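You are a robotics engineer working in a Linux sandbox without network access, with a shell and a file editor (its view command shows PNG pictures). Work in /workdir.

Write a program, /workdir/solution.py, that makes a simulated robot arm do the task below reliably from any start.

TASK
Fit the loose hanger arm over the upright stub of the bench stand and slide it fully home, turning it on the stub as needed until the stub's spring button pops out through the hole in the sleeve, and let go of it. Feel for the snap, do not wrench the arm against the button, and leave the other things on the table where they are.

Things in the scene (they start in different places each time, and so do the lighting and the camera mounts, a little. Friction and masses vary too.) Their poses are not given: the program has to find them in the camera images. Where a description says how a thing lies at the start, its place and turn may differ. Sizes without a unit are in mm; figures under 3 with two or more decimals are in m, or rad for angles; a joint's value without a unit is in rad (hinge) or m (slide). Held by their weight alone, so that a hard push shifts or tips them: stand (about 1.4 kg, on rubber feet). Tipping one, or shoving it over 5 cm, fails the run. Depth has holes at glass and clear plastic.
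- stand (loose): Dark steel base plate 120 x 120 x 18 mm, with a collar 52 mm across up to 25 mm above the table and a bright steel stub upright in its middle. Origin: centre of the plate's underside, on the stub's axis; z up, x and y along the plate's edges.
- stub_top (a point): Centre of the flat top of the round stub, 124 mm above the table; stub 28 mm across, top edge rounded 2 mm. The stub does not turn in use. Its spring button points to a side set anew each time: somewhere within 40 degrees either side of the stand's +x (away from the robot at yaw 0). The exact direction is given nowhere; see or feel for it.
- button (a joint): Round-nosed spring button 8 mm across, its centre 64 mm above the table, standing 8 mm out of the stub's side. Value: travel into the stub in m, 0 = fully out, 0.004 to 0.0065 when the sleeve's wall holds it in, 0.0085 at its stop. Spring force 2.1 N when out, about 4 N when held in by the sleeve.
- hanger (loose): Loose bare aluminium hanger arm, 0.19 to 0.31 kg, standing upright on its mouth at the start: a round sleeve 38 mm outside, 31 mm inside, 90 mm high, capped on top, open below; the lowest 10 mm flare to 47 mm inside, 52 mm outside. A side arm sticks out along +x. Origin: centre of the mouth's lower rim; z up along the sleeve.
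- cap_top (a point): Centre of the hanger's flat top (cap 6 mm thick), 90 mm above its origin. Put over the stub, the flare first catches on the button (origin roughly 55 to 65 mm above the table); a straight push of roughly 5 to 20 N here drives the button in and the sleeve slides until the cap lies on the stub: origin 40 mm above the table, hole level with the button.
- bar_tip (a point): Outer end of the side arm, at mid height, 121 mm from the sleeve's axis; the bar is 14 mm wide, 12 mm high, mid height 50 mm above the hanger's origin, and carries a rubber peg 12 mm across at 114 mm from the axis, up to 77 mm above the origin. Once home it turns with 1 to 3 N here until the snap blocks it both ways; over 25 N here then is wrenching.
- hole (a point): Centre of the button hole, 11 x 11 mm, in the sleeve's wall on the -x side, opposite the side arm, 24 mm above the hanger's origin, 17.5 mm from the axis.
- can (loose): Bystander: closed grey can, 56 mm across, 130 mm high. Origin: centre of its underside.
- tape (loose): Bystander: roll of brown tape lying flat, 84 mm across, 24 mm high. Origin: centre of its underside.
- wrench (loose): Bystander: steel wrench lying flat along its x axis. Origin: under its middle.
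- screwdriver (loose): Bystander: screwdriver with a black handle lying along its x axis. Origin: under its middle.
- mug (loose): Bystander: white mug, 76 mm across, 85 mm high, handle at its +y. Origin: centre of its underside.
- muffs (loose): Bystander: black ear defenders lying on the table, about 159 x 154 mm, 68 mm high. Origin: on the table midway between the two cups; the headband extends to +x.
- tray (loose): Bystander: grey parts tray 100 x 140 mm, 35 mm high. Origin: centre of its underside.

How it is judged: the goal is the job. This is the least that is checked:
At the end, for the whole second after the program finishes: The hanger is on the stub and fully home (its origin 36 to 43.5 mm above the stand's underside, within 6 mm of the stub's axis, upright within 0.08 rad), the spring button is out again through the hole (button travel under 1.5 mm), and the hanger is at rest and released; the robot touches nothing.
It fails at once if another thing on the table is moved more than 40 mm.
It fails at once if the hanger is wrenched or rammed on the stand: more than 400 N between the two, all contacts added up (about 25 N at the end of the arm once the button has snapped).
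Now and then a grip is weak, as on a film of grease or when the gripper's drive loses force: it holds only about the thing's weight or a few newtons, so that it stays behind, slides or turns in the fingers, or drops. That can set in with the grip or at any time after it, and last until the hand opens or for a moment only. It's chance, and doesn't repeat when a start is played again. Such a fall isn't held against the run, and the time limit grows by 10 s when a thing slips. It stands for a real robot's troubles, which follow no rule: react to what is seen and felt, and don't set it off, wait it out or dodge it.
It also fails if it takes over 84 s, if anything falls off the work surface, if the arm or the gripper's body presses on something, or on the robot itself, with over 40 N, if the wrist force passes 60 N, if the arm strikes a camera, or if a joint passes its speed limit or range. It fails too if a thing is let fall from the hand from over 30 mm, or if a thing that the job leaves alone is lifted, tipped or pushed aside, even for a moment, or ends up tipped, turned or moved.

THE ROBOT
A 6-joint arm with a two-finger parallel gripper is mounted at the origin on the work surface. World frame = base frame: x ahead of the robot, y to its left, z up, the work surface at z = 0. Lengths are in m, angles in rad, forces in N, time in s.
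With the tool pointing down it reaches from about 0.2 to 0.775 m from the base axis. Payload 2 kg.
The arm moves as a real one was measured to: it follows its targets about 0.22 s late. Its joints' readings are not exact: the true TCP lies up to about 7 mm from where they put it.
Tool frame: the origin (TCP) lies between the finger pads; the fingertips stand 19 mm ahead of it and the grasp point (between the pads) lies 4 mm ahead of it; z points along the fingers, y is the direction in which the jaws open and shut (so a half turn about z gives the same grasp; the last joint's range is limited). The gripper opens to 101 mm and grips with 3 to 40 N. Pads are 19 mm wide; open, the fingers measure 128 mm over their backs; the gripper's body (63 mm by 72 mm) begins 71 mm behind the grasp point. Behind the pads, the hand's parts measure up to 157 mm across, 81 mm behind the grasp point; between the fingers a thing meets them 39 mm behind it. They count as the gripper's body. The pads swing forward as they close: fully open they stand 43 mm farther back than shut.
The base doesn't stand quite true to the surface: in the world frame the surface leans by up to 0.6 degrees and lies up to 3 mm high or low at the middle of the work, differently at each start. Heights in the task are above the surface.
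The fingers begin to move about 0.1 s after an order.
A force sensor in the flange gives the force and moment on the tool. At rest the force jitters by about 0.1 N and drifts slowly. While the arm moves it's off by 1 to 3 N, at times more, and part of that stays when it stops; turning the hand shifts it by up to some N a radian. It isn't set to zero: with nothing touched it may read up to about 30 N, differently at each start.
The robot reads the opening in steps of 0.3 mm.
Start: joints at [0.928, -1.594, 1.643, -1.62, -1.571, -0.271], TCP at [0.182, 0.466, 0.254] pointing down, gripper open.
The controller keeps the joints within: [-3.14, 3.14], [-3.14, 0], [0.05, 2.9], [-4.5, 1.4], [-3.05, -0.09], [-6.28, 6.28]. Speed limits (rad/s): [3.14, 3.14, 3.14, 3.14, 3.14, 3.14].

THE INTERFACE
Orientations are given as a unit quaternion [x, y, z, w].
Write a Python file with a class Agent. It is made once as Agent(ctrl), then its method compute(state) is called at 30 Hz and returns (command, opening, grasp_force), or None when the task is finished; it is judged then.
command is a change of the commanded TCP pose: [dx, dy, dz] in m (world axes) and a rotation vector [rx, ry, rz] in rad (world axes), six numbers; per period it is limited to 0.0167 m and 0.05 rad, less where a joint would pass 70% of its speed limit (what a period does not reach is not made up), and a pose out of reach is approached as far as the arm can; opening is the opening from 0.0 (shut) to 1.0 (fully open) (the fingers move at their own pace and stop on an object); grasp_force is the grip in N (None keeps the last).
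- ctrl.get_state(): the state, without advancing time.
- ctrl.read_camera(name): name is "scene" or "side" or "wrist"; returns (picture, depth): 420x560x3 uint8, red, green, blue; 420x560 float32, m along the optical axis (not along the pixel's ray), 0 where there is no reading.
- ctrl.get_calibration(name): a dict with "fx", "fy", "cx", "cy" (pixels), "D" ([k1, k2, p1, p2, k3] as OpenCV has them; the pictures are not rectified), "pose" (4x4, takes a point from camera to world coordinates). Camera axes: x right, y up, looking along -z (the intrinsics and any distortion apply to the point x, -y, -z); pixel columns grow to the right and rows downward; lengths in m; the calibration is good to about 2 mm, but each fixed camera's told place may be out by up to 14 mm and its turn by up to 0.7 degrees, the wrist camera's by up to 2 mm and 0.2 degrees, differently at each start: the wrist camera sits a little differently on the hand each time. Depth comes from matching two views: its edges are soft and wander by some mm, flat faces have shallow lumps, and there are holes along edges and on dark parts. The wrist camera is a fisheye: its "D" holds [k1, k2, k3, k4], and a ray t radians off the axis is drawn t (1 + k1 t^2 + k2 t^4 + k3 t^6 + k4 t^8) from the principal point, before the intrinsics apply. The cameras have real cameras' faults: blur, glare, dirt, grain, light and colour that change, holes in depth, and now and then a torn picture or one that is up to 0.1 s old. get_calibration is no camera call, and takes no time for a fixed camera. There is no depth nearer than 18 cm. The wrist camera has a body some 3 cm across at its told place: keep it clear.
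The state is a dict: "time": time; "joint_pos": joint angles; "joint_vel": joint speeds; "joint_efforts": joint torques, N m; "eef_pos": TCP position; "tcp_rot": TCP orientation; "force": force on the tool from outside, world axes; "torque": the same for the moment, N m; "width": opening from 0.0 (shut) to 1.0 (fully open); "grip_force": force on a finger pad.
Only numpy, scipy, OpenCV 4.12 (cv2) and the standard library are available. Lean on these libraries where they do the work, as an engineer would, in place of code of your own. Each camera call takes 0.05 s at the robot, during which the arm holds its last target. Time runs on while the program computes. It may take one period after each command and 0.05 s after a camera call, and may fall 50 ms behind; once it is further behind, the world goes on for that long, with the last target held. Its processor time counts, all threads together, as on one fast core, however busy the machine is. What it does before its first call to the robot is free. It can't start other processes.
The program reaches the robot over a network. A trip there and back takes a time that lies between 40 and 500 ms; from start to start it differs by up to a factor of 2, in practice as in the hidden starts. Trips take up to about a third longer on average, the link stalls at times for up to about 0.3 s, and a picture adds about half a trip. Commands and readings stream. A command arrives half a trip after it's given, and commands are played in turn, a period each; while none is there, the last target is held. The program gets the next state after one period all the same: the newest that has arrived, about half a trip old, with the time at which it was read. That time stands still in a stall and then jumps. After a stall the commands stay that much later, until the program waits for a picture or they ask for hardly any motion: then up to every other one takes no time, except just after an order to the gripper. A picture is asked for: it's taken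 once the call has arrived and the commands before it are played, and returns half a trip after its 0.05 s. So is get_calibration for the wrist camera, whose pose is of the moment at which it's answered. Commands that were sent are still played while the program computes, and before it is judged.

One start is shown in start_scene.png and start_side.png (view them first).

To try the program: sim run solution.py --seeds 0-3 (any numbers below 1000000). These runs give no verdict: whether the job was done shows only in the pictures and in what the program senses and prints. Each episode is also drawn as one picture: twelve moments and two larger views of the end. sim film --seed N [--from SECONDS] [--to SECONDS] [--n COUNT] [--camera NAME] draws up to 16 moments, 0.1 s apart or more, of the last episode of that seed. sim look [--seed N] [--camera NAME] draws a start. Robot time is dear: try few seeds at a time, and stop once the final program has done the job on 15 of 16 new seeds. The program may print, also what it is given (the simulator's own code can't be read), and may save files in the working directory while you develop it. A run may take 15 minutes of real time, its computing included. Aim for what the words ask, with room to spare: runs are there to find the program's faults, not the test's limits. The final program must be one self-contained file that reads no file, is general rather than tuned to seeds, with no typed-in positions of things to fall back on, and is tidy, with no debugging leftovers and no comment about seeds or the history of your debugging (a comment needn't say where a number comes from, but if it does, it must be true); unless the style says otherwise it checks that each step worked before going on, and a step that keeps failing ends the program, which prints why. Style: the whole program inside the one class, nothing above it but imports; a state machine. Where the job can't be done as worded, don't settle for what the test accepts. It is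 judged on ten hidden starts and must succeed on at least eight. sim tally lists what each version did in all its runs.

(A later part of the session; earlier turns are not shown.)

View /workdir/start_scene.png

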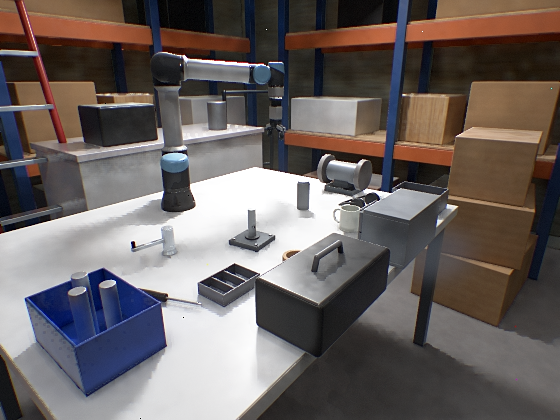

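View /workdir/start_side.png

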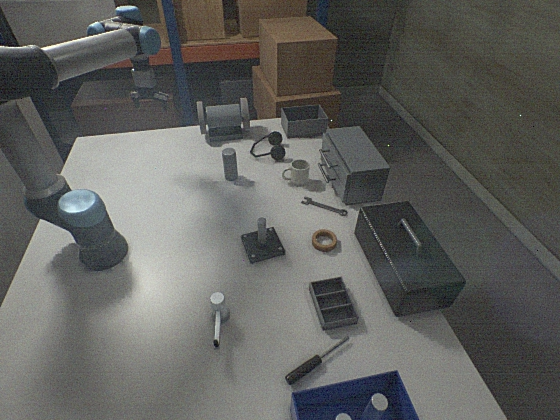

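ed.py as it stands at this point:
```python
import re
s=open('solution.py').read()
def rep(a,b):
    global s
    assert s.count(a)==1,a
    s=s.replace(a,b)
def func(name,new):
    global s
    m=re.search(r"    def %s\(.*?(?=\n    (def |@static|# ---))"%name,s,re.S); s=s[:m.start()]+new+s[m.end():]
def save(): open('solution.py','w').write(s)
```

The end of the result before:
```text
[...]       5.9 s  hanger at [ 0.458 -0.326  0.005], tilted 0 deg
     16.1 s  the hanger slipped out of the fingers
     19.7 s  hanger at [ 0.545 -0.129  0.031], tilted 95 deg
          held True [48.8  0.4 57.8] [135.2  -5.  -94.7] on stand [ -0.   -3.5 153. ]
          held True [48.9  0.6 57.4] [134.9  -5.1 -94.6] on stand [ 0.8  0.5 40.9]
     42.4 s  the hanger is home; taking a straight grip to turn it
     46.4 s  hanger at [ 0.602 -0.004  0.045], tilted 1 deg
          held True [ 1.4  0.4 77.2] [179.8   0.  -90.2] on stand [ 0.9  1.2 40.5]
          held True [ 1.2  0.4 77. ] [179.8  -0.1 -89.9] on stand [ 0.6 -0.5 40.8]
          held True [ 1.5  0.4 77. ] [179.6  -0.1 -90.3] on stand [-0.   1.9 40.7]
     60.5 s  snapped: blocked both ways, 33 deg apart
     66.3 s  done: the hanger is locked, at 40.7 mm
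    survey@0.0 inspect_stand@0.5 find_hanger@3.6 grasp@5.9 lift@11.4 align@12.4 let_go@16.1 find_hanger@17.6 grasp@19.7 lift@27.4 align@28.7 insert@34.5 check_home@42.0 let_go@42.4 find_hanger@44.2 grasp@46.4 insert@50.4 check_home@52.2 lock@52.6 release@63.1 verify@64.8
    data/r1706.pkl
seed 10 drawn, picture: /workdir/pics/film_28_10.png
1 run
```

```bash
cd /workdir; cat solution.py; awk 'length>104' solution.py
```

```text
import collections
import types

import cv2
import numpy as np
from scipy import ndimage
from scipy.optimize import least_squares
from scipy.spatial import cKDTree
from scipy.spatial.transform import Rotation


class Agent:
    """Fits the hanger over the stand's stub and feels for the snap of the button.

    A state machine. Each state is a generator that yields one command per period and
    returns the name of the next state:

        survey -> inspect_stand -> find_hanger -> grasp -> lift -> align -> insert
               -> check_home -> lock -> release -> verify -> done

    A grip that slips leads to let_go, and from there to find_hanger again. A fallen hanger
    is picked up as it lies, after shift has moved it if the hand has no room there. A state
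    that is entered too often ends the program. Poses are 4x4 matrices; units are m, rad, N, s.
    """

    DT = 1 / 30
    MAX_VISITS = 6

    # The parts.
    STUB_TOP, STUB_RADIUS, BUTTON_HEIGHT = 0.124, 0.014, 0.064
    PLATE_TOP, PLATE_HALF = 0.018, 0.060
    CAP_TOP, SLEEVE_RADIUS, BAR_HEIGHT = 0.090, 0.019, 0.012
    HOME = 0.040                  # height of the hanger's mouth when it is home

    # The grip: jaws in line with the side arm, so that its weight cannot swing the hanger.
    GRIP_HEIGHT = 0.077           # TCP above the hanger's mouth; a fingertip just clears the bar
    GRIP_FORCE = 40.0
    FULL_OPENING, SLEEVE_OPENING, BAR_OPENING = 0.101, 0.066, 0.036
    MAX_LEAN = np.pi / 4          # of the hand, over a hanger that lies on its side

    # Moving and feeling.
    CARRY_HEIGHT = 0.155          # of the hanger's mouth
    LOOK_HEIGHT, SEARCH_HEIGHT = 0.25, 0.34
    WRIST_RANGE = 4.6             # of the last joint on arrival, with room left for turning
    BUMP_FORCE, SEAT_FORCE, MAX_PUSH = 12.0, 12.0, 30.0
    TURN_PRESS = 9.0              # keeps the hanger seated, and the stand on its feet
    BLOCK_TORQUES = (0.24, 0.42)  # N m; the second is for a hanger that turns stiffly
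    MIN_PLAY, MAX_PLAY = np.radians([10, 46])   # between the two stops of a snapped hanger

    def __init__(self, ctrl):
        self.ctrl = ctrl
        self.state = None
        self.wrenches = collections.deque(maxlen=8)
        self.zero, self.zero_heading = np.zeros(6), 1.0
        self.idle_readings = []   # (heading, level force) of the free hand, as complex numbers
        self.turning_offset = 0.0 # the part of the sensor's offset that turns with the hand
        self.target = None        # commanded TCP pose
        self.gap_order = self.approach_gap = self.FULL_OPENING
        self.rays = {}
        self.stand_spots, self.hanger_spots = [], []
        self.clutter = None       # what stood on the table at the start, as the side camera saw it
        self.nearby = None        # what stood around the hanger when it was last found
        self.stand = None         # pose of the stand
        self.button_yaw = 0.0     # direction of the button in the stand's frame
        self.hanger = None        # last known pose of the hanger
        self.held = None          # pose of the hanger in the tool frame
        self.jaw_middle = 0.0     # where the wrist camera sees the middle of the jaws, along tool y
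        self.locked_yaw = None    # the hanger's turn on the stand once the snap has been felt
        self.surface, self.normals = self.hanger_surface()
        self.templates = self.resting_templates()
        self.machine = self.run()

    def compute(self, state):
        self.state = state
        self.wrenches.append(np.r_[state["force"], state["torque"]])
        if self.target is None:
            self.target = self.tool()
        command = next(self.machine, None)
        if command is None:
            return None
        return command, self.gap_order / self.FULL_OPENING, self.GRIP_FORCE

    def run(self):
        visits = collections.Counter()
        name = "survey"
        while name not in ("done", "failed"):
            visits[name] += 1
            if visits[name] > self.MAX_VISITS:
                name = self.fail(f"step '{name}' was tried {self.MAX_VISITS} times")
            else:
                name = yield from getattr(self, name)()

    def say(self, text):
        print(f"{self.state['time']:5.1f} s  {text}")

    def fail(self, reason):
        self.say(f"giving up: {reason}")
        return "failed"

    # ------------------------------------------------------------------ states

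    def survey(self):
        """List the likely places of stand and hanger, as the fixed cameras see them."""
        yield from self.tare()
        for camera in ("side", "scene"):
            view = self.look(camera)
            if camera == "side":
                self.clutter = view.points[(view.heights > 0.008) & (view.heights < 0.2)]
            stands, hangers = self.rough_places(view)
            self.stand_spots += stands
            self.hanger_spots += hangers
        if not self.stand_spots or not self.hanger_spots:
            self.say("the fixed cameras do not show both stand and hanger")
            return "survey"
        return "inspect_stand"

    def inspect_stand(self):
        """Measure the stub, and the direction of its button, from the far side."""
        if not self.stand_spots:
            return "survey"
        spot = self.stand_spots.pop(0)
        for yaw in (0.0, 0.7, -0.7):
            yield from self.travel(self.viewpoint(spot, yaw, 0.20))
            yield from self.tare()
            view = self.look("wrist")
            stand = self.fit_stand(view, spot)
            if stand is None:
                continue
            self.stand, spot = stand, stand[:2, 3]
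            button = self.find_button(view)
            if button is not None:
                self.button_yaw = button
                self.say(f"stand at {spot.round(3)}, button at {np.degrees(button):.0f} deg")
                return "find_hanger"
        if self.stand is None:
            self.say(f"no stand at {spot.round(3)}")
            return "inspect_stand"
        self.say("the button cannot be seen and will be felt for")
        return "find_hanger"

    def find_hanger(self):
        """Look for the hanger, however it stands or lies, around where it should be."""
        yield from self.rise_to(0.20)
        if self.hanger is None:
            views = [(spot, self.LOOK_HEIGHT) for spot in self.hanger_spots]
        else:
            spot = self.middle(self.hanger)
            likely = None if self.on_stub(self.hanger) else self.newcomer()
            views = [(spot if likely is None else likely, self.LOOK_HEIGHT)]
            views += [(spot + step, self.SEARCH_HEIGHT)
                      for step in ((0, 0), (0, 0.15), (0, -0.15), (-0.15, 0), (0.12, 0))]
        for spot, height in views:
            hanger = yield from self.look_for_hanger(spot, height)
            if hanger is not None and (height > self.LOOK_HEIGHT
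                                       or np.linalg.norm(self.middle(hanger) - spot) > 0.06):
                hanger = yield from self.look_for_hanger(self.middle(hanger), self.LOOK_HEIGHT)
            if hanger is None:
                continue
            self.hanger, tilt = hanger, self.tilt(hanger)
            self.say(f"hanger at {hanger[:3, 3].round(3)}, tilted {np.degrees(tilt):.0f} deg")
            if tilt > np.radians(125):
                return self.fail("the hanger lies upside down")
            if tilt > self.MAX_LEAN and not self.has_room(self.grip_pose(hanger), self.nearby):
                return "shift"
            return "grasp"
        return self.fail("the hanger is nowhere to be seen")

    def shift(self):
        """Move a lying hanger, by its bar, to where the slanting hand has room to take it."""
        place = self.roomy_place()
        grip = self.bar_grip_pose(self.hanger)
        if place is None or not self.has_room(grip, self.nearby, self.BAR_OPENING):
            return self.fail("the hanger lies where it cannot be taken without touching other things")
        if not (yield from self.reach_for(grip, self.BAR_OPENING)):
            return "find_hanger"
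        yield from self.set_jaws(0.0)
        self.held = np.linalg.inv(grip) @ self.hanger
        down = place @ np.linalg.inv(self.held)
        up = self.pose(position=[0, 0, self.CARRY_HEIGHT])

        def bar_lost():
            return abs(self.gap() - self.BAR_HEIGHT) > 0.005

        if not ((yield from self.move(up @ grip, speed=0.25, stop=bar_lost))
                and (yield from self.travel(up @ down, stop=bar_lost))
                and (yield from self.move(down, speed=0.15, stop=bar_lost))):
            return self.lost()
        yield from self.settle()
        self.hanger = place
        return "let_go"

    def grasp(self):
        """Take the sleeve just under its cap."""
        if self.tilt(self.hanger) < 0.1:      # seen from above, its cap is surer than its tilt
            cap = self.apply(self.hanger, [0, 0, self.CAP_TOP])
            self.hanger = self.squared(self.hanger, self.stand[:3, 2], cap)
        grip = self.grip_pose(self.hanger)
        if not (yield from self.reach_for(grip, self.SLEEVE_OPENING)):
            return "find_hanger"
        yield from self.set_jaws(0.0)
        if abs(self.gap() - 2 * self.SLEEVE_RADIUS) > 0.005:
            self.say("the fingers did not close on the sleeve")
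            return "let_go"
        if self.state["grip_force"] < self.GRIP_FORCE / 2:
            self.say("the grip is weak")
            return "let_go"
        self.held = np.linalg.inv(grip) @ self.hanger
        return "insert" if self.on_stub(self.hanger) else "lift"

    def lift(self):
        """Raise the hanger clear of everything on the table."""
        raised = self.target.copy()
        raised[2, 3] = self.stand[2, 3] + self.CARRY_HEIGHT + self.GRIP_HEIGHT
        if (yield from self.move(raised, speed=0.25, stop=self.dropped)):
            return "align"
        return self.lost()

    def align(self):
        """Measure the held hanger and the stub in one picture, and bring them in line."""
        yaw = self.button_yaw + np.pi
        beside = self.tool_for(self.CARRY_HEIGHT, yaw)
        if self.lean() < self.MAX_LEAN / 2:
            beside[:2, 3] -= 0.048 * beside[:2, 0]    # or the flare would hide the stub
        arrived = yield from self.travel(beside, stop=self.dropped)
        if self.dropped():
            return self.lost()
        if not arrived:
            return self.fail("the stand is out of reach")
        view = self.look("wrist")
        if self.dropped():
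            return self.lost()
        held, stand = self.held, self.fit_stand(view, self.stand[:2, 3])
        if not self.measure_held(view) or stand is None:
            self.say("hanger and stub are not both clear in the picture")
            return "align"
        self.adopt_stand(stand)
        if self.angle(held, self.held) > 0.15:
            self.say("the hanger has turned in the fingers")
            return "align"
        if not (yield from self.move(self.tool_for(self.STUB_TOP + 0.012, yaw), speed=0.12,
                                     stop=self.dropped)):
            return self.lost()
        yield from self.settle()
        yield from self.tare()
        return "insert"

    def insert(self):
        """Slide the sleeve down, giving way sideways, over the button and onto its seat."""
        up = self.stand[:3, 2]
        heights = collections.deque(maxlen=45)
        while not self.dropped():
            push = self.wrench()[:3] @ up
            ordered = self.on_stand(self.target @ self.held)[2, 3]
            heights.append(self.on_stand(self.tool() @ self.held)[2, 3])
            seated = heights[-1] < self.HOME + 0.0015 and push > self.SEAT_FORCE
            stuck = len(heights) == heights.maxlen and heights[0] - heights[-1] < 0.0005
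            if seated or stuck or ordered < self.HOME - 0.008:
                yield from self.ease_off()
                return "check_home"
            speed = np.interp(ordered, [0.041, 0.046, 0.066, 0.076, 0.100, 0.110],
                              [0.003, 0.011, 0.011, 0.040, 0.040, 0.022])
            speed *= np.clip(1 - push / self.MAX_PUSH, -0.5, 1)
            yield self.step(self.pose(position=self.give_way() - up * speed * self.DT) @ self.target)
        return self.lost()

    def check_home(self):
        """See whether the hanger, and not only the hand, went all the way down."""
        yield from self.settle()
        held = self.held
        if not self.measure_held(self.look("wrist")):
            self.say("the held hanger is not clear in the picture")
            return "let_go"
        height = self.on_stand(self.hanger)[2, 3]
        if height > self.STUB_TOP - 0.015:
            self.say("the sleeve caught on the top of the stub")
            return "lift"
        if not self.is_home(self.hanger):
            self.say(f"the hanger stopped at {1000 * height:.0f} mm")
            return "let_go"
        if held[2, 3] - self.held[2, 3] > 0.003:
            self.say("the hanger is home, but the fingers slid on it")
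            return "let_go"
        if self.lean() > 0.1:
            self.say("the hanger is home; taking a straight grip to turn it")
            return "let_go"
        return "lock"

    def lock(self):
        """Turn to and fro, ever wider, until the button blocks the hanger both ways."""
        torques = list(self.BLOCK_TORQUES)
        reaches = list(np.radians([32, -32, 70, -70]))
        stop, sense = None, 1.0
        while reaches and torques:
            goal = (self.button_yaw + np.pi + reaches[0] if stop is None
                    else stop - sense * self.MAX_PLAY)
            sense, blocked = yield from self.turn_to(goal, torques[0])
            held = self.held
            if not self.measure_held(self.look("wrist")) or self.angle(held, self.held) > 0.08:
                self.say("the hanger slips in the fingers")
                return "let_go"
            yaw = self.yaw(self.on_stand(self.hanger))
            if not blocked:
                reaches.pop(0)
                stop = None
            elif stop is None:
                stop = yaw
            elif abs(self.wrap(stop - yaw)) < self.MIN_PLAY:
                self.say("the hanger is stiff, not snapped")
                torques.pop(0)
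                stop = None
            else:
                play = self.wrap(stop - yaw)
                self.say(f"snapped: blocked both ways, {np.degrees(abs(play)):.0f} deg apart")
                self.locked_yaw = yaw + play / 2
                yield from self.turn_to(self.locked_yaw)
                return "release"
        self.say("no snap was felt")
        return "let_go"

    def release(self):
        yield from self.withdraw()
        return "verify"

    def verify(self):
        """With the hand clear, see that the hanger is home and has stayed as it snapped."""
        spot = self.stand[:2, 3]
        for _ in range(2):
            hanger = yield from self.look_for_hanger(spot, self.LOOK_HEIGHT)
< truncated lines 329-715 >
...ndices=True)
            sets = []
            for mask in (ndimage.binary_erosion(solid), (gap > 3) & (gap < 5)):
                cells = np.argwhere(mask)
                cells = cells[np.linspace(0, len(cells) - 1, 36).astype(int)]
                z = tops[tuple(nearest[:, cells[:, 0], cells[:, 1]])] - level
                sets.append(np.c_[(cells - size // 2) * cell, z])
            templates.append((self.pose(rotation, -anchor - [0, 0, level]), *sets))
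        return templates

    # ------------------------------------------------------------------ seeing

    def look(self, camera):
        """A depth picture as world points, with the table's plane and their heights over it."""
        _, depth = self.ctrl.read_camera(camera)
        calibration = self.ctrl.get_calibration(camera)
        self.state = self.ctrl.get_state()
        matrix = np.array([[calibration["fx"], 0, calibration["cx"]],
                           [0, calibration["fy"], calibration["cy"]], [0, 0, 1.0]])
        distortion = np.asarray(calibration["D"], float)
        if camera not in self.rays:
            rows, columns = np.indices(depth.shape, float)
            undistort = cv2.fisheye.undistortPoints if camera == "wrist" else cv2.undistortPoints
            xy = undistort(np.dstack([columns, rows]).reshape(-1, 1, 2), matrix, distortion)
            self.rays[camera] = np.c_[xy.reshape(-1, 2), np.ones(depth.size)]
        pose = calibration["pose"] @ np.diag([1.0, -1, -1, 1])
        valid = depth.ravel() > 0
        points = self.apply(pose, self.rays[camera][valid] * depth.ravel()[valid, None])
        reach = np.hypot(points[:, 0], points[:, 1])
        points = points[(reach > 0.17) & (reach < 0.9) & (points[:, 0] > 0) & (points[:, 2] > -0.06)]
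        plane = self.fit_table(points[::9])
        heights = points[:, 2] - points[:, :2] @ plane[:2] - plane[2]
        return types.SimpleNamespace(depth=depth, pose=pose, matrix=matrix, distortion=distortion,
                                     plane=plane, points=points[heights > 0.006],
                                     heights=heights[heights > 0.006], everything=points)

    @staticmethod
    def fit_table(points):
        """Coefficients of z = a x + b y + c."""
        points = points[points[:, 2] < 0.05]
        if len(points) < 100:
            return np.zeros(3)
        design = np.c_[points[:, :2], np.ones(len(points))]
        plane = np.array([0, 0, np.percentile(points[:, 2], 35)])
        for band in (0.012, 0.008, 0.005, 0.003, 0.003):
            near = np.abs(design @ plane - points[:, 2]) < band
            plane = np.linalg.lstsq(design[near], points[near, 2], rcond=None)[0]
        return plane

    @staticmethod
    def height_map(points, corner, cell, size):
        """Highest z in each cell of a square grid; -inf where there is no point."""
        cells = np.floor((points[:, :2] - corner) / cell).astype(int)
        inside = ((cells >= 0) & (cells < size)).all(axis=1)
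        tops = np.full((size, size), -np.inf)
        np.maximum.at(tops, tuple(cells[inside].T), points[inside, 2])
        return tops

    def rough_places(self, view):
        """Places of slim upright things as high as the stub, and as the hanger; best first."""
        tall = (view.heights > 0.065) & (view.heights < 0.2)
        xy, heights = view.points[tall, :2], view.heights[tall]
        cells = ((xy + 0.9) / 0.006).astype(int)
        occupied = np.zeros((301, 301), bool)
        occupied[tuple(cells.T)] = True
        labels, count = ndimage.label(ndimage.binary_dilation(occupied))
        labels = labels[tuple(cells.T)]
        stands, hangers = [], []
        for label in range(1, count + 1):
            member = labels == label
            if member.sum() < 12:
                continue
            top = np.percentile(heights[member], 92)
            crown = xy[member & (heights > top - 0.015)]
            centre = np.median(crown, axis=0)
            radius = np.percentile(np.linalg.norm(crown - centre, axis=1), 80)
            distance = np.linalg.norm(view.points[:, :2] - centre, axis=1)
            around = view.heights[(distance > 0.032) & (distance < 0.055)]
            on_plate = np.sum(np.abs(around - self.PLATE_TOP) < 0.007) > member.sum() / 2
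            if np.linalg.norm(centre) < 0.78:
                stands.append((abs(top - self.STUB_TOP) / 0.015 + abs(radius - 0.013) / 0.01
                               + 1.5 * (not on_plate), centre))
                hangers.append((abs(top - self.CAP_TOP) / 0.01 + abs(radius - 0.017) / 0.01, centre))
        return [[centre for cost, centre in sorted(found, key=lambda item: item[0]) if cost < 3]
                for found in (stands, hangers)]

    def fit_stand(self, view, spot):
        """Pose of the stand near a spot, from its stub and plate; None if it is not there."""
        distance = np.linalg.norm(view.points[:, :2] - spot, axis=1)
        top = view.points[(distance < 0.045) & (np.abs(view.heights - self.STUB_TOP) < 0.005)]
        if len(top) < 80:
            return None
        normal = np.r_[-view.plane[:2], 1.0]
        upright = Rotation.align_vectors([normal], [[0, 0, 1]])[0]
        stand = self.pose(upright, np.median(top, axis=0) - upright.apply([0, 0, self.STUB_TOP]))
        points = self.local(stand, view.points[distance < 0.14])
        camera = self.local(stand, view.pose[:3, 3])[:2]
        near_side = points[:, :2] @ camera > 0.008 * np.linalg.norm(camera)
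        stub = points[(points[:, 2] > np.where(near_side, 0.075, self.STUB_TOP - 0.002))
                      & (self.stub_distance(points) < 0.008)]
        fit = least_squares(lambda shift: self.stub_distance(stub - shift), np.zeros(3),
                            loss="cauchy", f_scale=0.0006, x_scale=0.001)
        points -= fit.x
        plate = points[np.abs(points[:, 2] - self.PLATE_TOP) < 0.003][::3]
        turns = np.radians(np.arange(-45, 45, 1.5))
        covered = [np.sum(self.base_distance(Rotation.from_euler("z", -turn).apply(plate)) < 0.003)
                   for turn in turns] if len(plate) else [0]
        if np.median(np.abs(fit.fun)) > 0.0015 or max(covered) < 300:
            return None
        turn = turns[np.array(covered) >= 0.995 * max(covered)].mean()
        return stand @ self.pose(Rotation.from_euler("z", turn), fit.x)

    def adopt_stand(self, stand):
        """Take a new measurement of the stub's axis, keeping the frame's turn about it."""
        turn = self.yaw(np.linalg.inv(stand) @ self.stand)
        self.stand = stand @ self.pose(Rotation.from_euler("z", turn))

    def level_stand(self, view):
        """Put the stand on the table as this view has it: the arm's errors vary with its pose."""
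        self.stand[2, 3] = view.plane @ np.r_[self.stand[:2, 3], 1]

    def find_button(self, view):
        """Direction of the densest bump on the stub at the button's height, if there is one."""
        x, y, z = self.local(self.stand, view.points).T
        radius = np.hypot(x, y)
        bump = (radius > 0.016) & (radius < 0.023) & (np.abs(z - self.BUTTON_HEIGHT - 0.001) < 0.005)
        angles = np.arctan2(y[bump], x[bump])
        if len(angles) < 15:
            return None
        close = np.abs(self.wrap(angles[:, None] - angles)) < 0.25
        best = angles[close[close.sum(axis=1).argmax()]]
        if len(best) < max(15, 0.6 * len(angles)):
            return None
        return np.angle(np.exp(1j * best).sum())

    def newcomer(self):
        """Where the side camera shows something that was not there at the start, if anywhere."""
        view = self.look("side")
        points = view.points[(view.heights > 0.015) & (view.heights < 0.14)]
        new = points[cKDTree(self.clutter).query(points, distance_upper_bound=0.02)[0] > 0.015]
        if len(new) < 30:
            return None
        group = max(cKDTree(new).query_ball_point(new, 0.04), key=len)
        return new[group, :2].mean(axis=0) if len(group) >= 30 else None

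    def loose_points(self, view):
        """What stands over the table, less the stand's base."""
        return view.points[self.base_distance(self.local(self.stand, view.points)) > 0.005]

    def look_for_hanger(self, spot, height):
        """Look down on a spot and return the hanger's pose, if it is in view."""
        self.gap_order = self.FULL_OPENING
        yield from self.travel(self.viewpoint(spot, self.yaw(self.target), height))
        view = self.look("wrist")
        self.level_stand(view)
        points = self.loose_points(view)
        hanger = self.find_resting(view, points, spot)
        if hanger is not None:
            self.nearby = view.points[self.hanger_distance(self.local(hanger, view.points)) > 0.006]
        return hanger

    def find_resting(self, view, points, spot):
        """The first guess that fits, or its twin turned end for end if that fits better."""
        end_for_end = self.pose(Rotation.from_euler("x", np.pi), [0, 0, 0.1])
        for guess in self.resting_guesses(view, points, spot):
            hanger = self.fit_hanger(view, points, guess)
            if hanger is not None:
                fits = [hanger, self.fit_hanger(view, points, hanger @ end_for_end)]
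                return max((fit for fit in fits if fit is not None), key=lambda fit: np.sum(
                    np.abs(self.hanger_distance(self.local(fit, points))) < 0.002))
        return None

    def resting_guesses(self, view, points, spot):
        """The resting poses whose templates match the picture's height map best."""
        cell, size = 0.004, 200
        corner = spot - cell * size / 2
        tops = self.height_map(view.everything, corner, cell, size).astype(np.float32)
        loose = self.height_map(points, corner, cell, size)
        anchors = np.argwhere(ndimage.binary_erosion(
            ndimage.binary_closing(loose > view.plane @ np.r_[spot, 1] + 0.028), iterations=2))
        anchors = anchors[(anchors % 2 == 0).all(axis=1) & (np.abs(anchors - size / 2) < 62).all(axis=1)]
        anchors = anchors[np.isfinite(loose[tuple(anchors.T)])]
        if not len(anchors):
            return []
        levels = tops[tuple(anchors.T)]
        flat = anchors @ [size, 1]
        guesses = []
        for rest, inside, outside in self.templates:
            matches = []
            for yaw in np.radians(np.arange(0, 360, 8)):
                turn = Rotation.from_euler("z", yaw)
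                over = []
                for samples in (turn.apply(inside), turn.apply(outside)):
                    offsets = np.round(samples[:, :2] / cell).astype(int) @ [size, 1]
                    over.append(tops.ravel()[flat[:, None] + offsets] - levels[:, None] - samples[:, 2])
                fits = np.where(np.isfinite(over[0]), np.clip(1 - (over[0] / 0.012) ** 2, 0, 1), 0.3)
                score = fits.mean(axis=1) + (over[1] < -0.004).mean(axis=1)
                best = score.argmax()
                place = np.r_[corner + (anchors[best] + 0.5) * cell, levels[best]]
                matches.append((score[best], self.pose(turn, place) @ rest))
            matches.sort(key=lambda match: -match[0])
            other = next(match for match in matches if self.angle(match[1], matches[0][1]) > 0.5)
            guesses += [matches[0], other]
        return [pose for _, pose in sorted(guesses, key=lambda match: -match[0])]

    def fit_hanger(self, view, points, guess):
        """Fit the hanger's model to the points near a guess; None unless the picture bears it out."""
        centre = self.pose(position=[0.01, 0, 0.05])
        pose = guess
        points = points[np.linalg.norm(points - self.apply(guess, [0.04, 0, 0.05]), axis=1) < 0.13]
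        for gate, scale, count in ((0.020, 0.003, 400), (0.006, 0.0008, 2000)):
            near = self.local(pose, points)
            near = near[np.abs(self.hanger_distance(near)) < gate]
            if len(near) < 150:
                return None
            near = near[::max(1, len(near) // count)]

            def change(x):
                return centre @ self.pose(Rotation.from_rotvec(x[3:]), x[:3] - Rotation.from_rotvec(
                    x[3:]).apply(centre[:3, 3]))

            fit = least_squares(lambda x: self.hanger_distance(self.local(change(x), near)),
                                np.zeros(6), loss="cauchy", f_scale=scale, ftol=1e-4, max_nfev=30,
                                x_scale=[0.003] * 3 + [0.06] * 3)
            pose = pose @ change(fit.x)
        return pose if self.borne_out(view, pose) else None

    def borne_out(self, view, pose):
        """Whether the depth picture shows both sleeve and bar there, and does not see through them."""
        points = self.apply(pose, self.surface)
        if np.min(points[:, 2] - points[:, :2] @ view.plane[:2]) < view.plane[2] - 0.007:
            return False          # it would be sunk in the table
        seen_from = np.linalg.inv(view.pose) @ pose
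        points = self.apply(seen_from, self.surface)
        facing = np.sum((self.normals @ seen_from[:3, :3].T) * points, axis=1)
        pixels = cv2.fisheye.projectPoints(points[:, None], np.zeros(3), np.zeros(3), view.matrix,
                                           view.distortion)[0].reshape(-1, 2)
        depth = ndimage.map_coordinates(view.depth, pixels.T[::-1], order=0)
        seen = (facing < -0.4 * np.linalg.norm(points, axis=1)) & (depth > 0)
        hit = seen & (np.abs(depth - points[:, 2]) < 0.004)
        miss = seen & (depth > points[:, 2] + 0.006)
        bar = self.surface[:, 0] > 0.03
        return all(hit[part].sum() > max(50, 3 * miss[part].sum()) for part in (bar, ~bar))

    def measure_held(self, view):
        """Update the hanger's pose in the hand, where it may have slid or turned."""
        self.level_stand(view)
        tool, points = self.tool(), self.loose_points(view)
        pad = self.pose(position=[0, 0, self.GRIP_HEIGHT])
        for slide, roll, turn in ((0, 0, 0), (0.015, 0, 0), (0, 0, 0.35), (0, 0, -0.35),
                                  (0.01, 0.4, 0), (0.01, -0.4, 0)):
            slip = self.pose(Rotation.from_euler("xz", [roll, turn]), [0, 0, -slide])
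            hanger = self.fit_hanger(view, points, tool @ self.held @ pad @ slip @ np.linalg.inv(pad))
            if hanger is not None:
                self.hanger, self.held = hanger, np.linalg.inv(tool) @ hanger
                self.jaw_middle = np.clip(self.apply(self.held, pad[:3, 3])[1], -0.003, 0.003)
                return True
        return False
        return np.mean(list(self.wrenches)[-2:], axis=0) - self.zero - [drift.real, drift.imag, 0, 0, 0, 0]
            turn = 0.0 if blocked else min(remaining, np.interp(load, [0.3, 0.9], [0.18, 0.04]) * self.DT)
                    place[:2, 3] += radius * np.array([np.cos(bearing), np.sin(bearing)]) - self.middle(place)
        anchors = anchors[(anchors % 2 == 0).all(axis=1) & (np.abs(anchors - size / 2) < 62).all(axis=1)]
```

```bash
cd /workdir; python3 - <<'E'
from ed import *
rep("""        held, stand = self.held, self.fit_stand(view, self.stand[:2, 3])
        if not self.measure_held(view) or stand is None:
            self.say("hanger and stub are not both clear in the picture")
            return "align"
        self.adopt_stand(stand)
""","""        held, stand = self.held, self.fit_stand(view, self.stand[:2, 3])
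        if not self.measure_held(view):
            self.say("the held hanger is not clear in the picture")
            return "align"
        if stand is None:
            self.say("the stub is not clear in the picture; going by its earlier measurement")
        else:
            self.adopt_stand(stand)
""")
rep("for spot in self.hanger_spots]","for spot in 2 * self.hanger_spots]")
rep("""        for spot, height in views:
            hanger = yield from self.look_for_hanger(spot, height)
""","""        for index, (spot, height) in enumerate(views):
            hanger = yield from self.look_for_hanger(spot, height, retry=index > 0)
""")
rep("""        for _ in range(2):
            hanger = yield from self.look_for_hanger(spot, self.LOOK_HEIGHT)
""","""        for retry in (False, True):
            hanger = yield from self.look_for_hanger(spot, self.LOOK_HEIGHT, retry)
""")
rep('''    def look_for_hanger(self, spot, height):
        """Look down on a spot and return the hanger's pose, if it is in view."""
''','''    def look_for_hanger(self, spot, height, retry=False):
        """Look down on a spot and return the hanger's pose, if it is in view.

        A retry looks from another side, in case glare made holes in the depth picture.
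        """
''')
rep("""self.viewpoint(spot, self.yaw(self.target), height))""","""self.viewpoint(spot, self.yaw(self.target) + 0.7 * retry, height))""")
rep("""        centre = self.pose(position=[0.01, 0, 0.05])
        pose = guess
""","""        centre = np.array([0.01, 0, 0.05])

        def change(x):
            rotation = Rotation.from_rotvec(x[3:])
            return self.pose(rotation, centre - rotation.apply(centre) + x[:3])

        pose = guess
""")
rep("""
            def change(x):
                return centre @ self.pose(Rotation.from_rotvec(x[3:]), x[:3] - Rotation.from_rotvec(
                    x[3:]).apply(centre[:3, 3]))

""","")
rep("""        return np.mean(list(self.wrenches)[-2:], axis=0) - self.zero - [drift.real, drift.imag, 0, 0, 0, 0]
""","""        zero = self.zero + [drift.real, drift.imag, 0, 0, 0, 0]
        return np.mean(list(self.wrenches)[-2:], axis=0) - zero
""")
rep("""            turn = 0.0 if blocked else min(remaining, np.interp(load, [0.3, 0.9], [0.18, 0.04]) * self.DT)
""","""            rate = 0.0 if blocked else np.interp(load, [0.3, 0.9], [0.18, 0.04])
            turn = min(remaining, rate * self.DT)
""")
rep("""                    place[:2, 3] += radius * np.array([np.cos(bearing), np.sin(bearing)]) - self.middle(place)
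""","""                    spot = radius * np.array([np.cos(bearing), np.sin(bearing)])
                    place[:2, 3] += spot - self.middle(place)
""")
rep("""        anchors = anchors[(anchors % 2 == 0).all(axis=1) & (np.abs(anchors - size / 2) < 62).all(axis=1)]
""","""        anchors = anchors[((anchors % 2 == 0) & (np.abs(anchors - size / 2) < 62)).all(axis=1)]
""")
rep("self.turning_offset = 0.0 # the","self.turning_offset = 0   # the")
rep("""    def release(self):
""","""    def release(self):
        \"\"\"Let go of the locked hanger.\"\"\"
""")
save()
E
sed -n 335,470p solution.py; sim run solution.py --seeds 100-103
```

```text
        else:
            return "find_hanger"
        self.hanger = hanger
        turned = abs(self.wrap(self.yaw(self.on_stand(hanger)) - self.locked_yaw))
        if not self.is_home(hanger) or turned > 0.14:
            self.say("the hanger did not stay as it was left")
            return "grasp"
        self.say(f"done: the hanger is locked, at {1000 * self.on_stand(hanger)[2, 3]:.1f} mm")
        return "done"

    def let_go(self):
        """Give up a grip that is no good; the hanger is resting on something."""
        yield from self.withdraw()
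        return "find_hanger"

    def lost(self):
        self.say("the hanger slipped out of the fingers")
        self.hanger = self.tool() @ self.held
        return "let_go"

    # ------------------------------------------------------------------ acting and feeling

    def step(self, pose):
        """The command that takes the target to a nearby pose."""
        turn = Rotation.from_matrix(pose[:3, :3] @ self.target[:3, :3].T)
        command = np.r_[pose[:3, 3] - self.target[:3, 3], turn.as_rotvec()]
        self.target = pose
        return command

    def pause(self, seconds):
        for _ in range(round(seconds / self.DT)):
            yield np.zeros(6)

    def move(self, goal, speed=0.35, stop=None, unwind=False):
        """Straight move with ramps; False if it was stopped.

        With unwind, the hand turns the long way round if the last joint would otherwise
        have too little range left for the work on the stub.
        """
        start = self.target
        first, last = Rotation.from_matrix(start[:3, :3]), Rotation.from_matrix(goal[:3, :3])
        twist = self.twist(start, goal)
        if unwind:
            swing = np.arctan2(goal[1, 3], goal[0, 3]) - np.arctan2(start[1, 3], start[0, 3])
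            wrist = self.state["joint_pos"][5] + swing - twist
            if abs(wrist) > self.WRIST_RANGE:
                twist += np.copysign(2 * np.pi, wrist)
        rest = (Rotation.from_euler("z", -twist) * last * first.inv()).as_rotvec()
        shift = goal[:3, 3] - start[:3, 3]
        cruise = max(np.linalg.norm(shift) / speed, abs(twist) / 1.25 + np.linalg.norm(rest) / 0.9)
        rate = np.convolve(np.ones(int(cruise / self.DT) + 1), np.hanning(14)[1:-1])
        for u in np.cumsum(rate) / rate.sum():
            if stop is not None and stop():
                return False
            rotation = Rotation.from_euler("z", u * twist) * Rotation.from_rotvec(u * rest) * first
            yield self.step(self.pose(rotation, start[:3, 3] + u * shift))
        return True

    def settle(self):
        """Wait for the arm to stand still. True if it stands at its target."""
        still = 0
        for period in range(45):
            yield np.zeros(6)
            tool = self.tool()
            arrived = (np.linalg.norm(tool[:3, 3] - self.target[:3, 3]) < 0.002
                       and self.angle(tool, self.target) < 0.01)
            still = still + 1 if np.abs(self.state["joint_vel"]).max() < 0.01 else 0
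            if arrived and still >= 3:
                return True
        return arrived

    def travel(self, goal, stop=None):
        """Go through free space and stand still there. False if stopped or out of reach.

        Large turns are made with the hand upright, where the last joint alone does them.
        """
        if abs(self.twist(self.target, goal)) > 0.6:
            for pose, unwind in ((self.target, False), (goal, True)):
                upright = self.squared(pose, [0, 0, -1], pose[:3, 3])
                if unwind or self.angle(upright, pose) > 0.3:
                    via = upright if self.angle(upright, pose) > 0.3 else pose
                    if not (yield from self.move(via, stop=stop, unwind=unwind)):
                        return False
        for _ in range(2):
            if not np.allclose(self.target, goal) and not (yield from self.move(goal, stop=stop)):
                return False
            if (yield from self.settle()):
                return True
            self.target = self.tool()     # what the arm left out is not made up
        return False

    def rise_to(self, height):
        if self.target[2, 3] < height - 0.005:
            yield from self.move(self.pose(position=[0, 0, height - self.target[2, 3]]) @ self.target)

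    def reach_for(self, grip, gap):
        """Bring the open hand to a grip pose, from above and then along its fingers."""
        self.gap_order = self.approach_gap = gap
        before = grip @ self.pose(position=[0, 0, -0.045])
        above = before.copy()
        above[2, 3] = max(before[2, 3], 0.18)
        if (yield from self.travel(above)):
            yield from self.tare()
            if ((yield from self.move(before, speed=0.15, stop=self.bumped))
                    and (yield from self.move(grip, speed=0.07, stop=self.bumped))
                    and (yield from self.settle()) and not self.bumped()):
                return True
            yield from self.move(before if self.target[2, 3] < before[2, 3] else above)
        self.say("the hand did not get to the hanger")
        return False

    def withdraw(self):
        """Open the hand as far as it came in, and back it off along its fingers."""
        yield from self.set_jaws(self.approach_gap)
        yield from self.move(self.target @ self.pose(position=[0, 0, -0.05]), speed=0.2)
        yield from self.rise_to(0.20)

    def set_jaws(self, gap):
        """Close the fingers on whatever is there, or open them to a gap; wait until they stop."""
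        self.gap_order = gap
        gaps = collections.deque(maxlen=6)
        yield from self.pause(0.4)
        for _ in range(60):
            gaps.append(self.gap())
            if len(gaps) == gaps.maxlen and np.ptp(gaps) < 0.0004:
                if gap == 0.0 or abs(gaps[-1] - gap) < 0.005:
                    break
            yield np.zeros(6)

    def gap(self):
        return self.state["width"] * self.FULL_OPENING

    def dropped(self):
        return self.gap() < 2 * self.SLEEVE_RADIUS - 0.008

    def heading(self):
seed 100: ran (39.54 s, 0.22 s of it while the program computed)
  peaks (forces smoothed over 0.04 s; joint_speed as a share of its limit): {'wrist_N': 16.02, 'joint_speed': 0.26}
  printed:
      4.1 s  stand at [ 0.644 -0.076], button at 37 deg
      6.8 s  hanger at [0.519 0.4   0.006], tilted 1 deg
     32.2 s  snapped: blocked both ways, 33 deg apart
     38.1 s  done: the hanger is locked, at 40.1 mm
seed 101: ran (38.95 s, 0.6 s of it while the program computed)
  peaks (forces smoothed over 0.04 s; joint_speed as a share of its limit): {'wrist_N': 16.7, 'joint_speed': 0.39}
  printed:
      3.9 s  stand at [0.653 0.094], button at -16 deg
      6.0 s  hanger at [0.527 0.263 0.002], tilted 1 deg
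     31.8 s  snapped: blocked both ways, 32 deg apart
     37.5 s  done: the hanger is locked, at 40.5 mm
seed 102: ran (36.65 s, 0.21 s of it while the program computed)
  peaks (forces smoothed over 0.04 s; joint_speed as a share of its limit): {'wrist_N': 17.4, 'joint_speed': 0.47}
  printed:
      3.3 s  stand at [0.589 0.108], button at 14 deg
      5.2 s  hanger at [ 0.385  0.185 -0.   ], tilted 1 deg
     29.8 s  snapped: blocked both ways, 34 deg apart
     35.2 s  done: the hanger is locked, at 40.6 mm
seed 103: ran (41.75 s, 0.31 s of it while the program computed)
  peaks (forces smoothed over 0.04 s; joint_speed as a share of its limit): {'wrist_N': 21.68, 'joint_speed': 0.51}
  printed:
      3.9 s  stand at [0.679 0.024], button at 28 deg
      6.8 s  hanger at [0.382 0.408 0.002], tilted 2 deg
     34.5 s  snapped: blocked both ways, 35 deg apart
     40.3 s  done: the hanger is locked, at 40.5 mm
seed 100 drawn, picture: /workdir/pics/film_32_100.png
seed 101 drawn, picture: /workdir/pics/film_32_101.png
seed 102 drawn, picture: /workdir/pics/film_32_102.png
seed 103 drawn, picture: /workdir/pics/film_32_103.png
4 run
```

```bash
cd /workdir; sim run solution.py --seeds 104-109 | grep -v drawn
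```

```text
seed 104: ran (40.08 s, 0.37 s of it while the program computed)
  peaks (forces smoothed over 0.04 s; joint_speed as a share of its limit): {'wrist_N': 18.77, 'joint_speed': 0.4}
  printed:
      3.8 s  stand at [0.648 0.015], button at -9 deg
      6.1 s  hanger at [ 0.494 -0.294  0.003], tilted 1 deg
     33.1 s  snapped: blocked both ways, 34 deg apart
     38.6 s  done: the hanger is locked, at 40.4 mm
seed 105: ran (49.88 s, 0.58 s of it while the program computed)
  peaks (forces smoothed over 0.04 s; joint_speed as a share of its limit): {'wrist_N': 18.26, 'joint_speed': 0.54}
  printed:
      4.0 s  stand at [0.652 0.071], button at -7 deg
      6.7 s  hanger at [ 0.446 -0.3    0.008], tilted 1 deg
     11.1 s  the fingers did not close on the sleeve
     15.2 s  hanger at [ 0.449 -0.301  0.008], tilted 0 deg
     42.6 s  snapped: blocked both ways, 33 deg apart
     48.4 s  done: the hanger is locked, at 40.1 mm
seed 106: ran (56.27 s, 0.77 s of it while the program computed)
  peaks (forces smoothed over 0.04 s; joint_speed as a share of its limit): {'wrist_N': 17.68, 'joint_speed': 0.57}
  printed:
      4.2 s  stand at [ 0.601 -0.064], button at 36 deg
      6.5 s  hanger at [0.559 0.311 0.006], tilted 2 deg
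     31.6 s  the hanger slips in the fingers
     34.8 s  hanger at [ 0.603 -0.059  0.044], tilted 2 deg
     49.3 s  snapped: blocked both ways, 33 deg apart
     54.8 s  done: the hanger is locked, at 40.7 mm
seed 107: ran (39.55 s, 0.39 s of it while the program computed)
  peaks (forces smoothed over 0.04 s; joint_speed as a share of its limit): {'wrist_N': 19.09, 'joint_speed': 0.5}
  printed:
      3.5 s  stand at [ 0.517 -0.006], button at -4 deg
      5.9 s  hanger at [ 0.414 -0.383  0.006], tilted 1 deg
     32.6 s  snapped: blocked both ways, 31 deg apart
     38.1 s  done: the hanger is locked, at 40.2 mm
seed 108: ran (39.25 s, 0.21 s of it while the program computed)
  peaks (forces smoothed over 0.04 s; joint_speed as a share of its limit): {'wrist_N': 17.9, 'joint_speed': 0.25}
  printed:
      4.1 s  stand at [ 0.662 -0.037], button at -18 deg
      6.8 s  hanger at [ 0.498 -0.461  0.003], tilted 1 deg
     32.0 s  snapped: blocked both ways, 35 deg apart
     37.8 s  done: the hanger is locked, at 40.7 mm
seed 109: ran (40.39 s, 0.28 s of it while the program computed)
  peaks (forces smoothed over 0.04 s; joint_speed as a share of its limit): {'wrist_N': 20.46, 'joint_speed': 0.52}
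  printed:
      4.0 s  stand at [ 0.529 -0.105], button at 8 deg
      6.6 s  hanger at [0.427 0.271 0.004], tilted 2 deg
     33.3 s  snapped: blocked both ways, 36 deg apart
     39.0 s  done: the hanger is locked, at 40.5 mm
6 run
```

```bash
cd /workdir; sim run solution.py --seeds 110-115 | grep -v drawn; sim film --seed 105 --from 9.8 --to 12 --n 12 --camera wrist
```

```text
seed 110: ran (40.95 s, 0.27 s of it while the program computed)
  peaks (forces smoothed over 0.04 s; joint_speed as a share of its limit): {'wrist_N': 20.07, 'joint_speed': 0.53}
  printed:
      3.7 s  stand at [0.515 0.018], button at 33 deg
      6.1 s  hanger at [ 0.421 -0.339  0.003], tilted 1 deg
     33.9 s  snapped: blocked both ways, 32 deg apart
     39.5 s  done: the hanger is locked, at 40.4 mm
seed 111: ran (37.66 s, 0.23 s of it while the program computed)
  peaks (forces smoothed over 0.04 s; joint_speed as a share of its limit): {'wrist_N': 16.58, 'joint_speed': 0.36}
  printed:
      3.8 s  stand at [ 0.608 -0.079], button at -28 deg
      6.0 s  hanger at [0.473 0.218 0.006], tilted 1 deg
     30.8 s  snapped: blocked both ways, 34 deg apart
     36.2 s  done: the hanger is locked, at 40.3 mm
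seed 112: ran (41.32 s, 0.28 s of it while the program computed)
  peaks (forces smoothed over 0.04 s; joint_speed as a share of its limit): {'wrist_N': 18.68, 'joint_speed': 0.48}
  printed:
      3.9 s  stand at [0.622 0.008], button at -28 deg
      6.3 s  hanger at [ 0.435 -0.239  0.003], tilted 1 deg
     33.7 s  snapped: blocked both ways, 33 deg apart
     39.9 s  done: the hanger is locked, at 40.1 mm
seed 113: ran (38.12 s, 0.22 s of it while the program computed)
  peaks (forces smoothed over 0.04 s; joint_speed as a share of its limit): {'wrist_N': 19.56, 'joint_speed': 0.56}
  printed:
      3.6 s  stand at [ 0.523 -0.051], button at -4 deg
      5.8 s  hanger at [0.487 0.272 0.008], tilted 1 deg
     31.0 s  snapped: blocked both ways, 36 deg apart
     36.7 s  done: the hanger is locked, at 40.4 mm
seed 114: ran (38.62 s, 0.18 s of it while the program computed)
  peaks (forces smoothed over 0.04 s; joint_speed as a share of its limit): {'wrist_N': 13.0, 'joint_speed': 0.46}
  printed:
      3.7 s  stand at [ 0.576 -0.094], button at 8 deg
      6.3 s  hanger at [ 0.438  0.333 -0.001], tilted 1 deg
     31.6 s  snapped: blocked both ways, 31 deg apart
     37.2 s  done: the hanger is locked, at 40.6 mm
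seed 115: ran (52.77 s, 0.54 s of it while the program computed)
  peaks (forces smoothed over 0.04 s; joint_speed as a share of its limit): {'wrist_N': 17.93, 'joint_speed': 0.48}
  printed:
      3.8 s  stand at [0.628 0.028], button at -37 deg
      5.9 s  hanger at [ 0.541 -0.281  0.002], tilted 1 deg
     29.1 s  the hanger slips in the fingers
     32.3 s  hanger at [0.625 0.027 0.042], tilted 2 deg
     45.6 s  snapped: blocked both ways, 33 deg apart
     51.3 s  done: the hanger is locked, at 40.6 mm
6 run
picture: /workdir/pics/part_2_105.png
```

View /workdir/pics/part_2_105.png

```bash
cd /workdir; python3 - <<'E'
import cv2,glob,numpy as np
T=[]
for s in range(100,116):
    im=cv2.imread(sorted(glob.glob(f'pics/film_*_{s}.png'))[-1])
    a=cv2.resize(im[675:1000,100:500],(222,180)); b=cv2.resize(im[780:1080,780:1120],(204,180))
    t=np.hstack([a,b]); cv2.putText(t,str(s),(4,16),0,.5,(0,255,255)); T.append(t)
cv2.imwrite('m.png',np.vstack([np.hstack(T[i:i+4]) for i in range(0,16,4)]))
E
sim tally | tail -15
```

View /workdir/m.png

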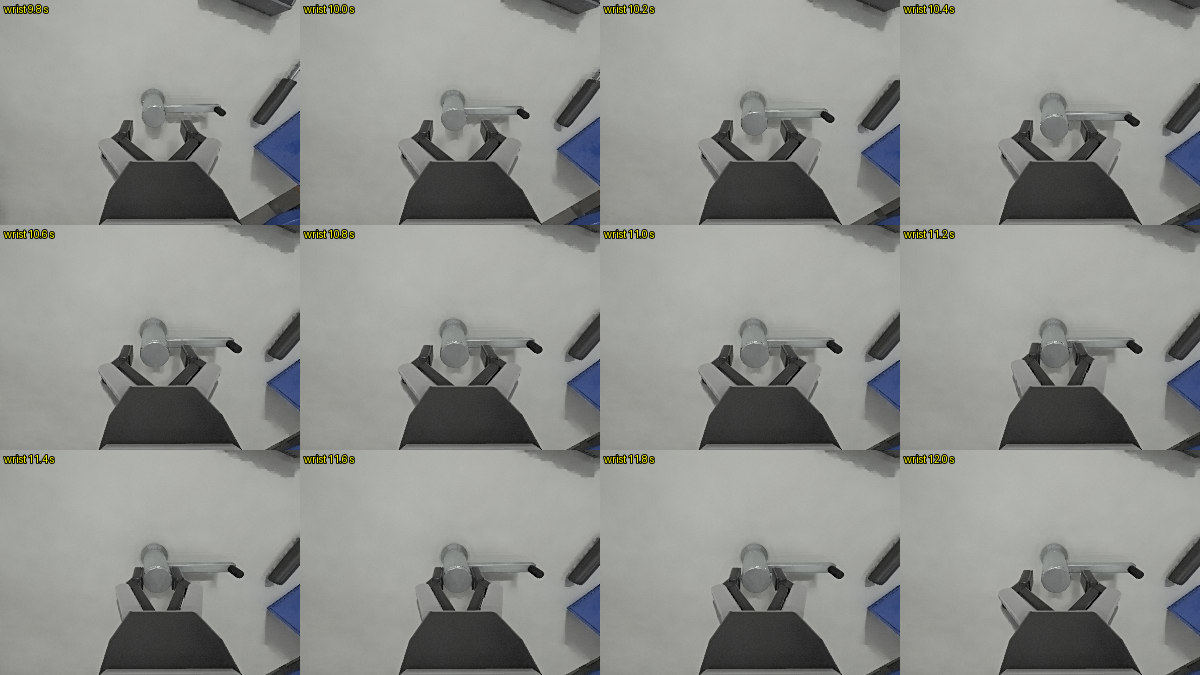

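```text
versions 1-6: 13 runs
version 7, dev.py: 4 runs, on seeds 2-5; peak wrist force 23 N, highest fall 0 mm, largest shift of a thing to be left alone 0 mm
version 8, dev.py: 2 runs, on seeds 6-7; peak wrist force 18 N, highest fall 118 mm, largest shift of a thing to be left alone 0 mm
version 9, dev1.py: 1 runs, on seeds 9; peak wrist force 5 N, highest fall 94 mm, largest shift of a thing to be left alone 0 mm
version 10, dev3.py: 1 runs, on seeds 11; peak wrist force 22 N, highest fall 30 mm, largest shift of a thing to be left alone 0 mm
version 11, dev0.py: 1 runs, on seeds 8; peak wrist force 16 N, highest fall 104 mm, largest shift of a thing to be left alone 0 mm
version 12, dev2.py: 1 runs, on seeds 10; peak wrist force 21 N, highest fall 31 mm, largest shift of a thing to be left alone 0 mm
version 13, dev2.py: 1 runs, on seeds 10; peak wrist force 6 N, highest fall 46 mm, largest shift of a thing to be left alone 0 mm
version 14, dev3.py: 1 runs, on seeds 12; peak wrist force 16 N, highest fall 46 mm, largest shift of a thing to be left alone 0 mm
version 15, dev1.py: 1 runs, on seeds 9; peak wrist force 11 N, highest fall 94 mm, largest shift of a thing to be left alone 10 mm
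version 16, dev2.py: 1 runs, on seeds 10; peak wrist force 21 N, highest fall 64 mm, largest shift of a thing to be left alone 0 mm
version 17, dev1.py: 1 runs, on seeds 9; peak wrist force 19 N, highest fall 106 mm, largest shift of a thing to be left alone 3 mm
version 18, solution.py as it stands: 16 runs, on seeds 100-115; peak wrist force 22 N, highest fall 0 mm, largest shift of a thing to be left alone 0 mm
```

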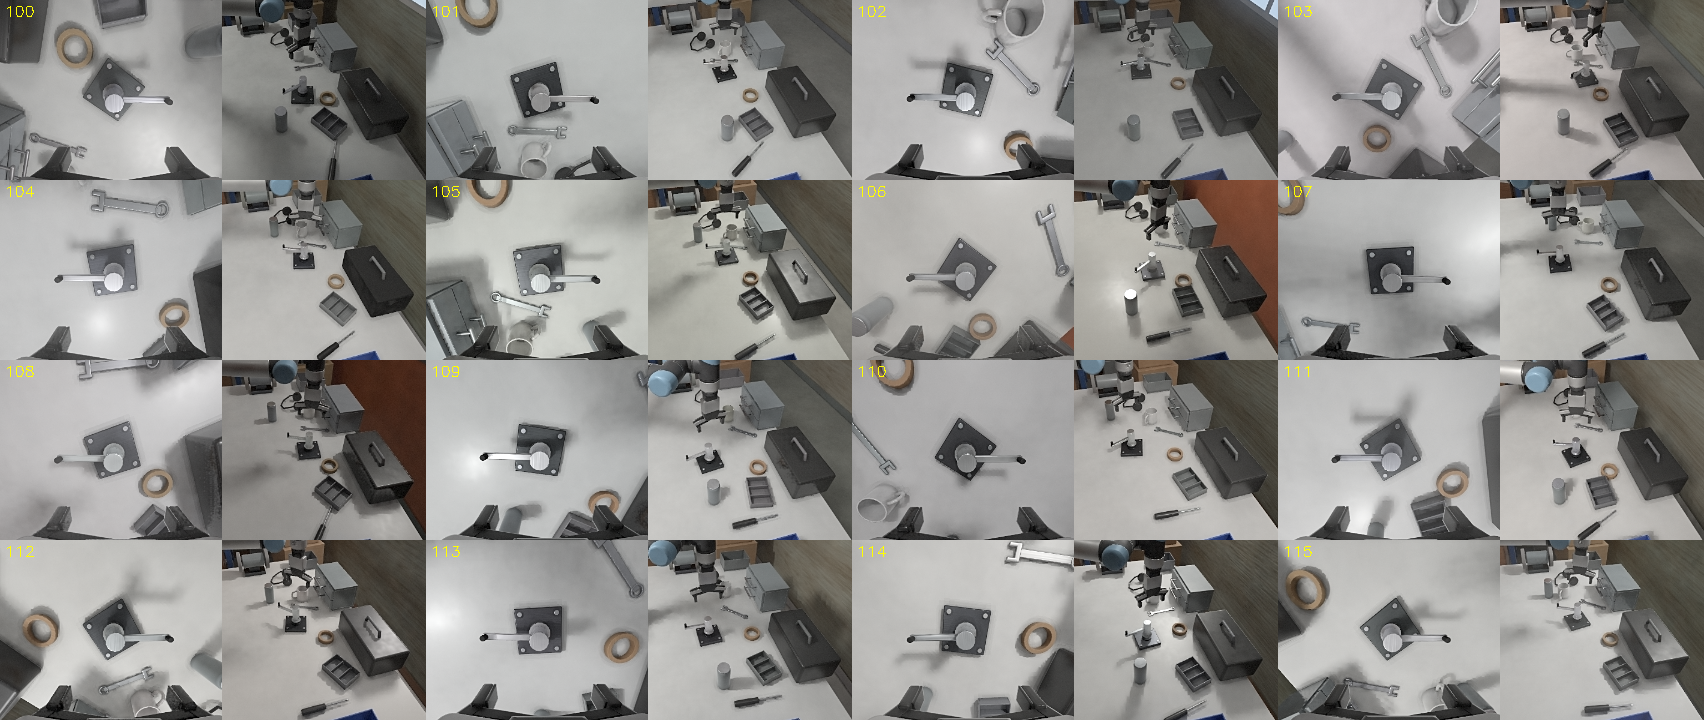

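```bash
cd /workdir; mkdir -p /tmp/scratch; for f in *; do case $f in solution.py|pics|start_*.png) ;; *) mv "$f" /tmp/scratch/;; esac; done; ls; sim tally | tail -1
```

```text
pics
solution.py
start_scene.png
start_side.png
version 18, solution.py as it stands: 16 runs, on seeds 100-115; peak wrist force 22 N, highest fall 0 mm, largest shift of a thing to be left alone 0 mm
```

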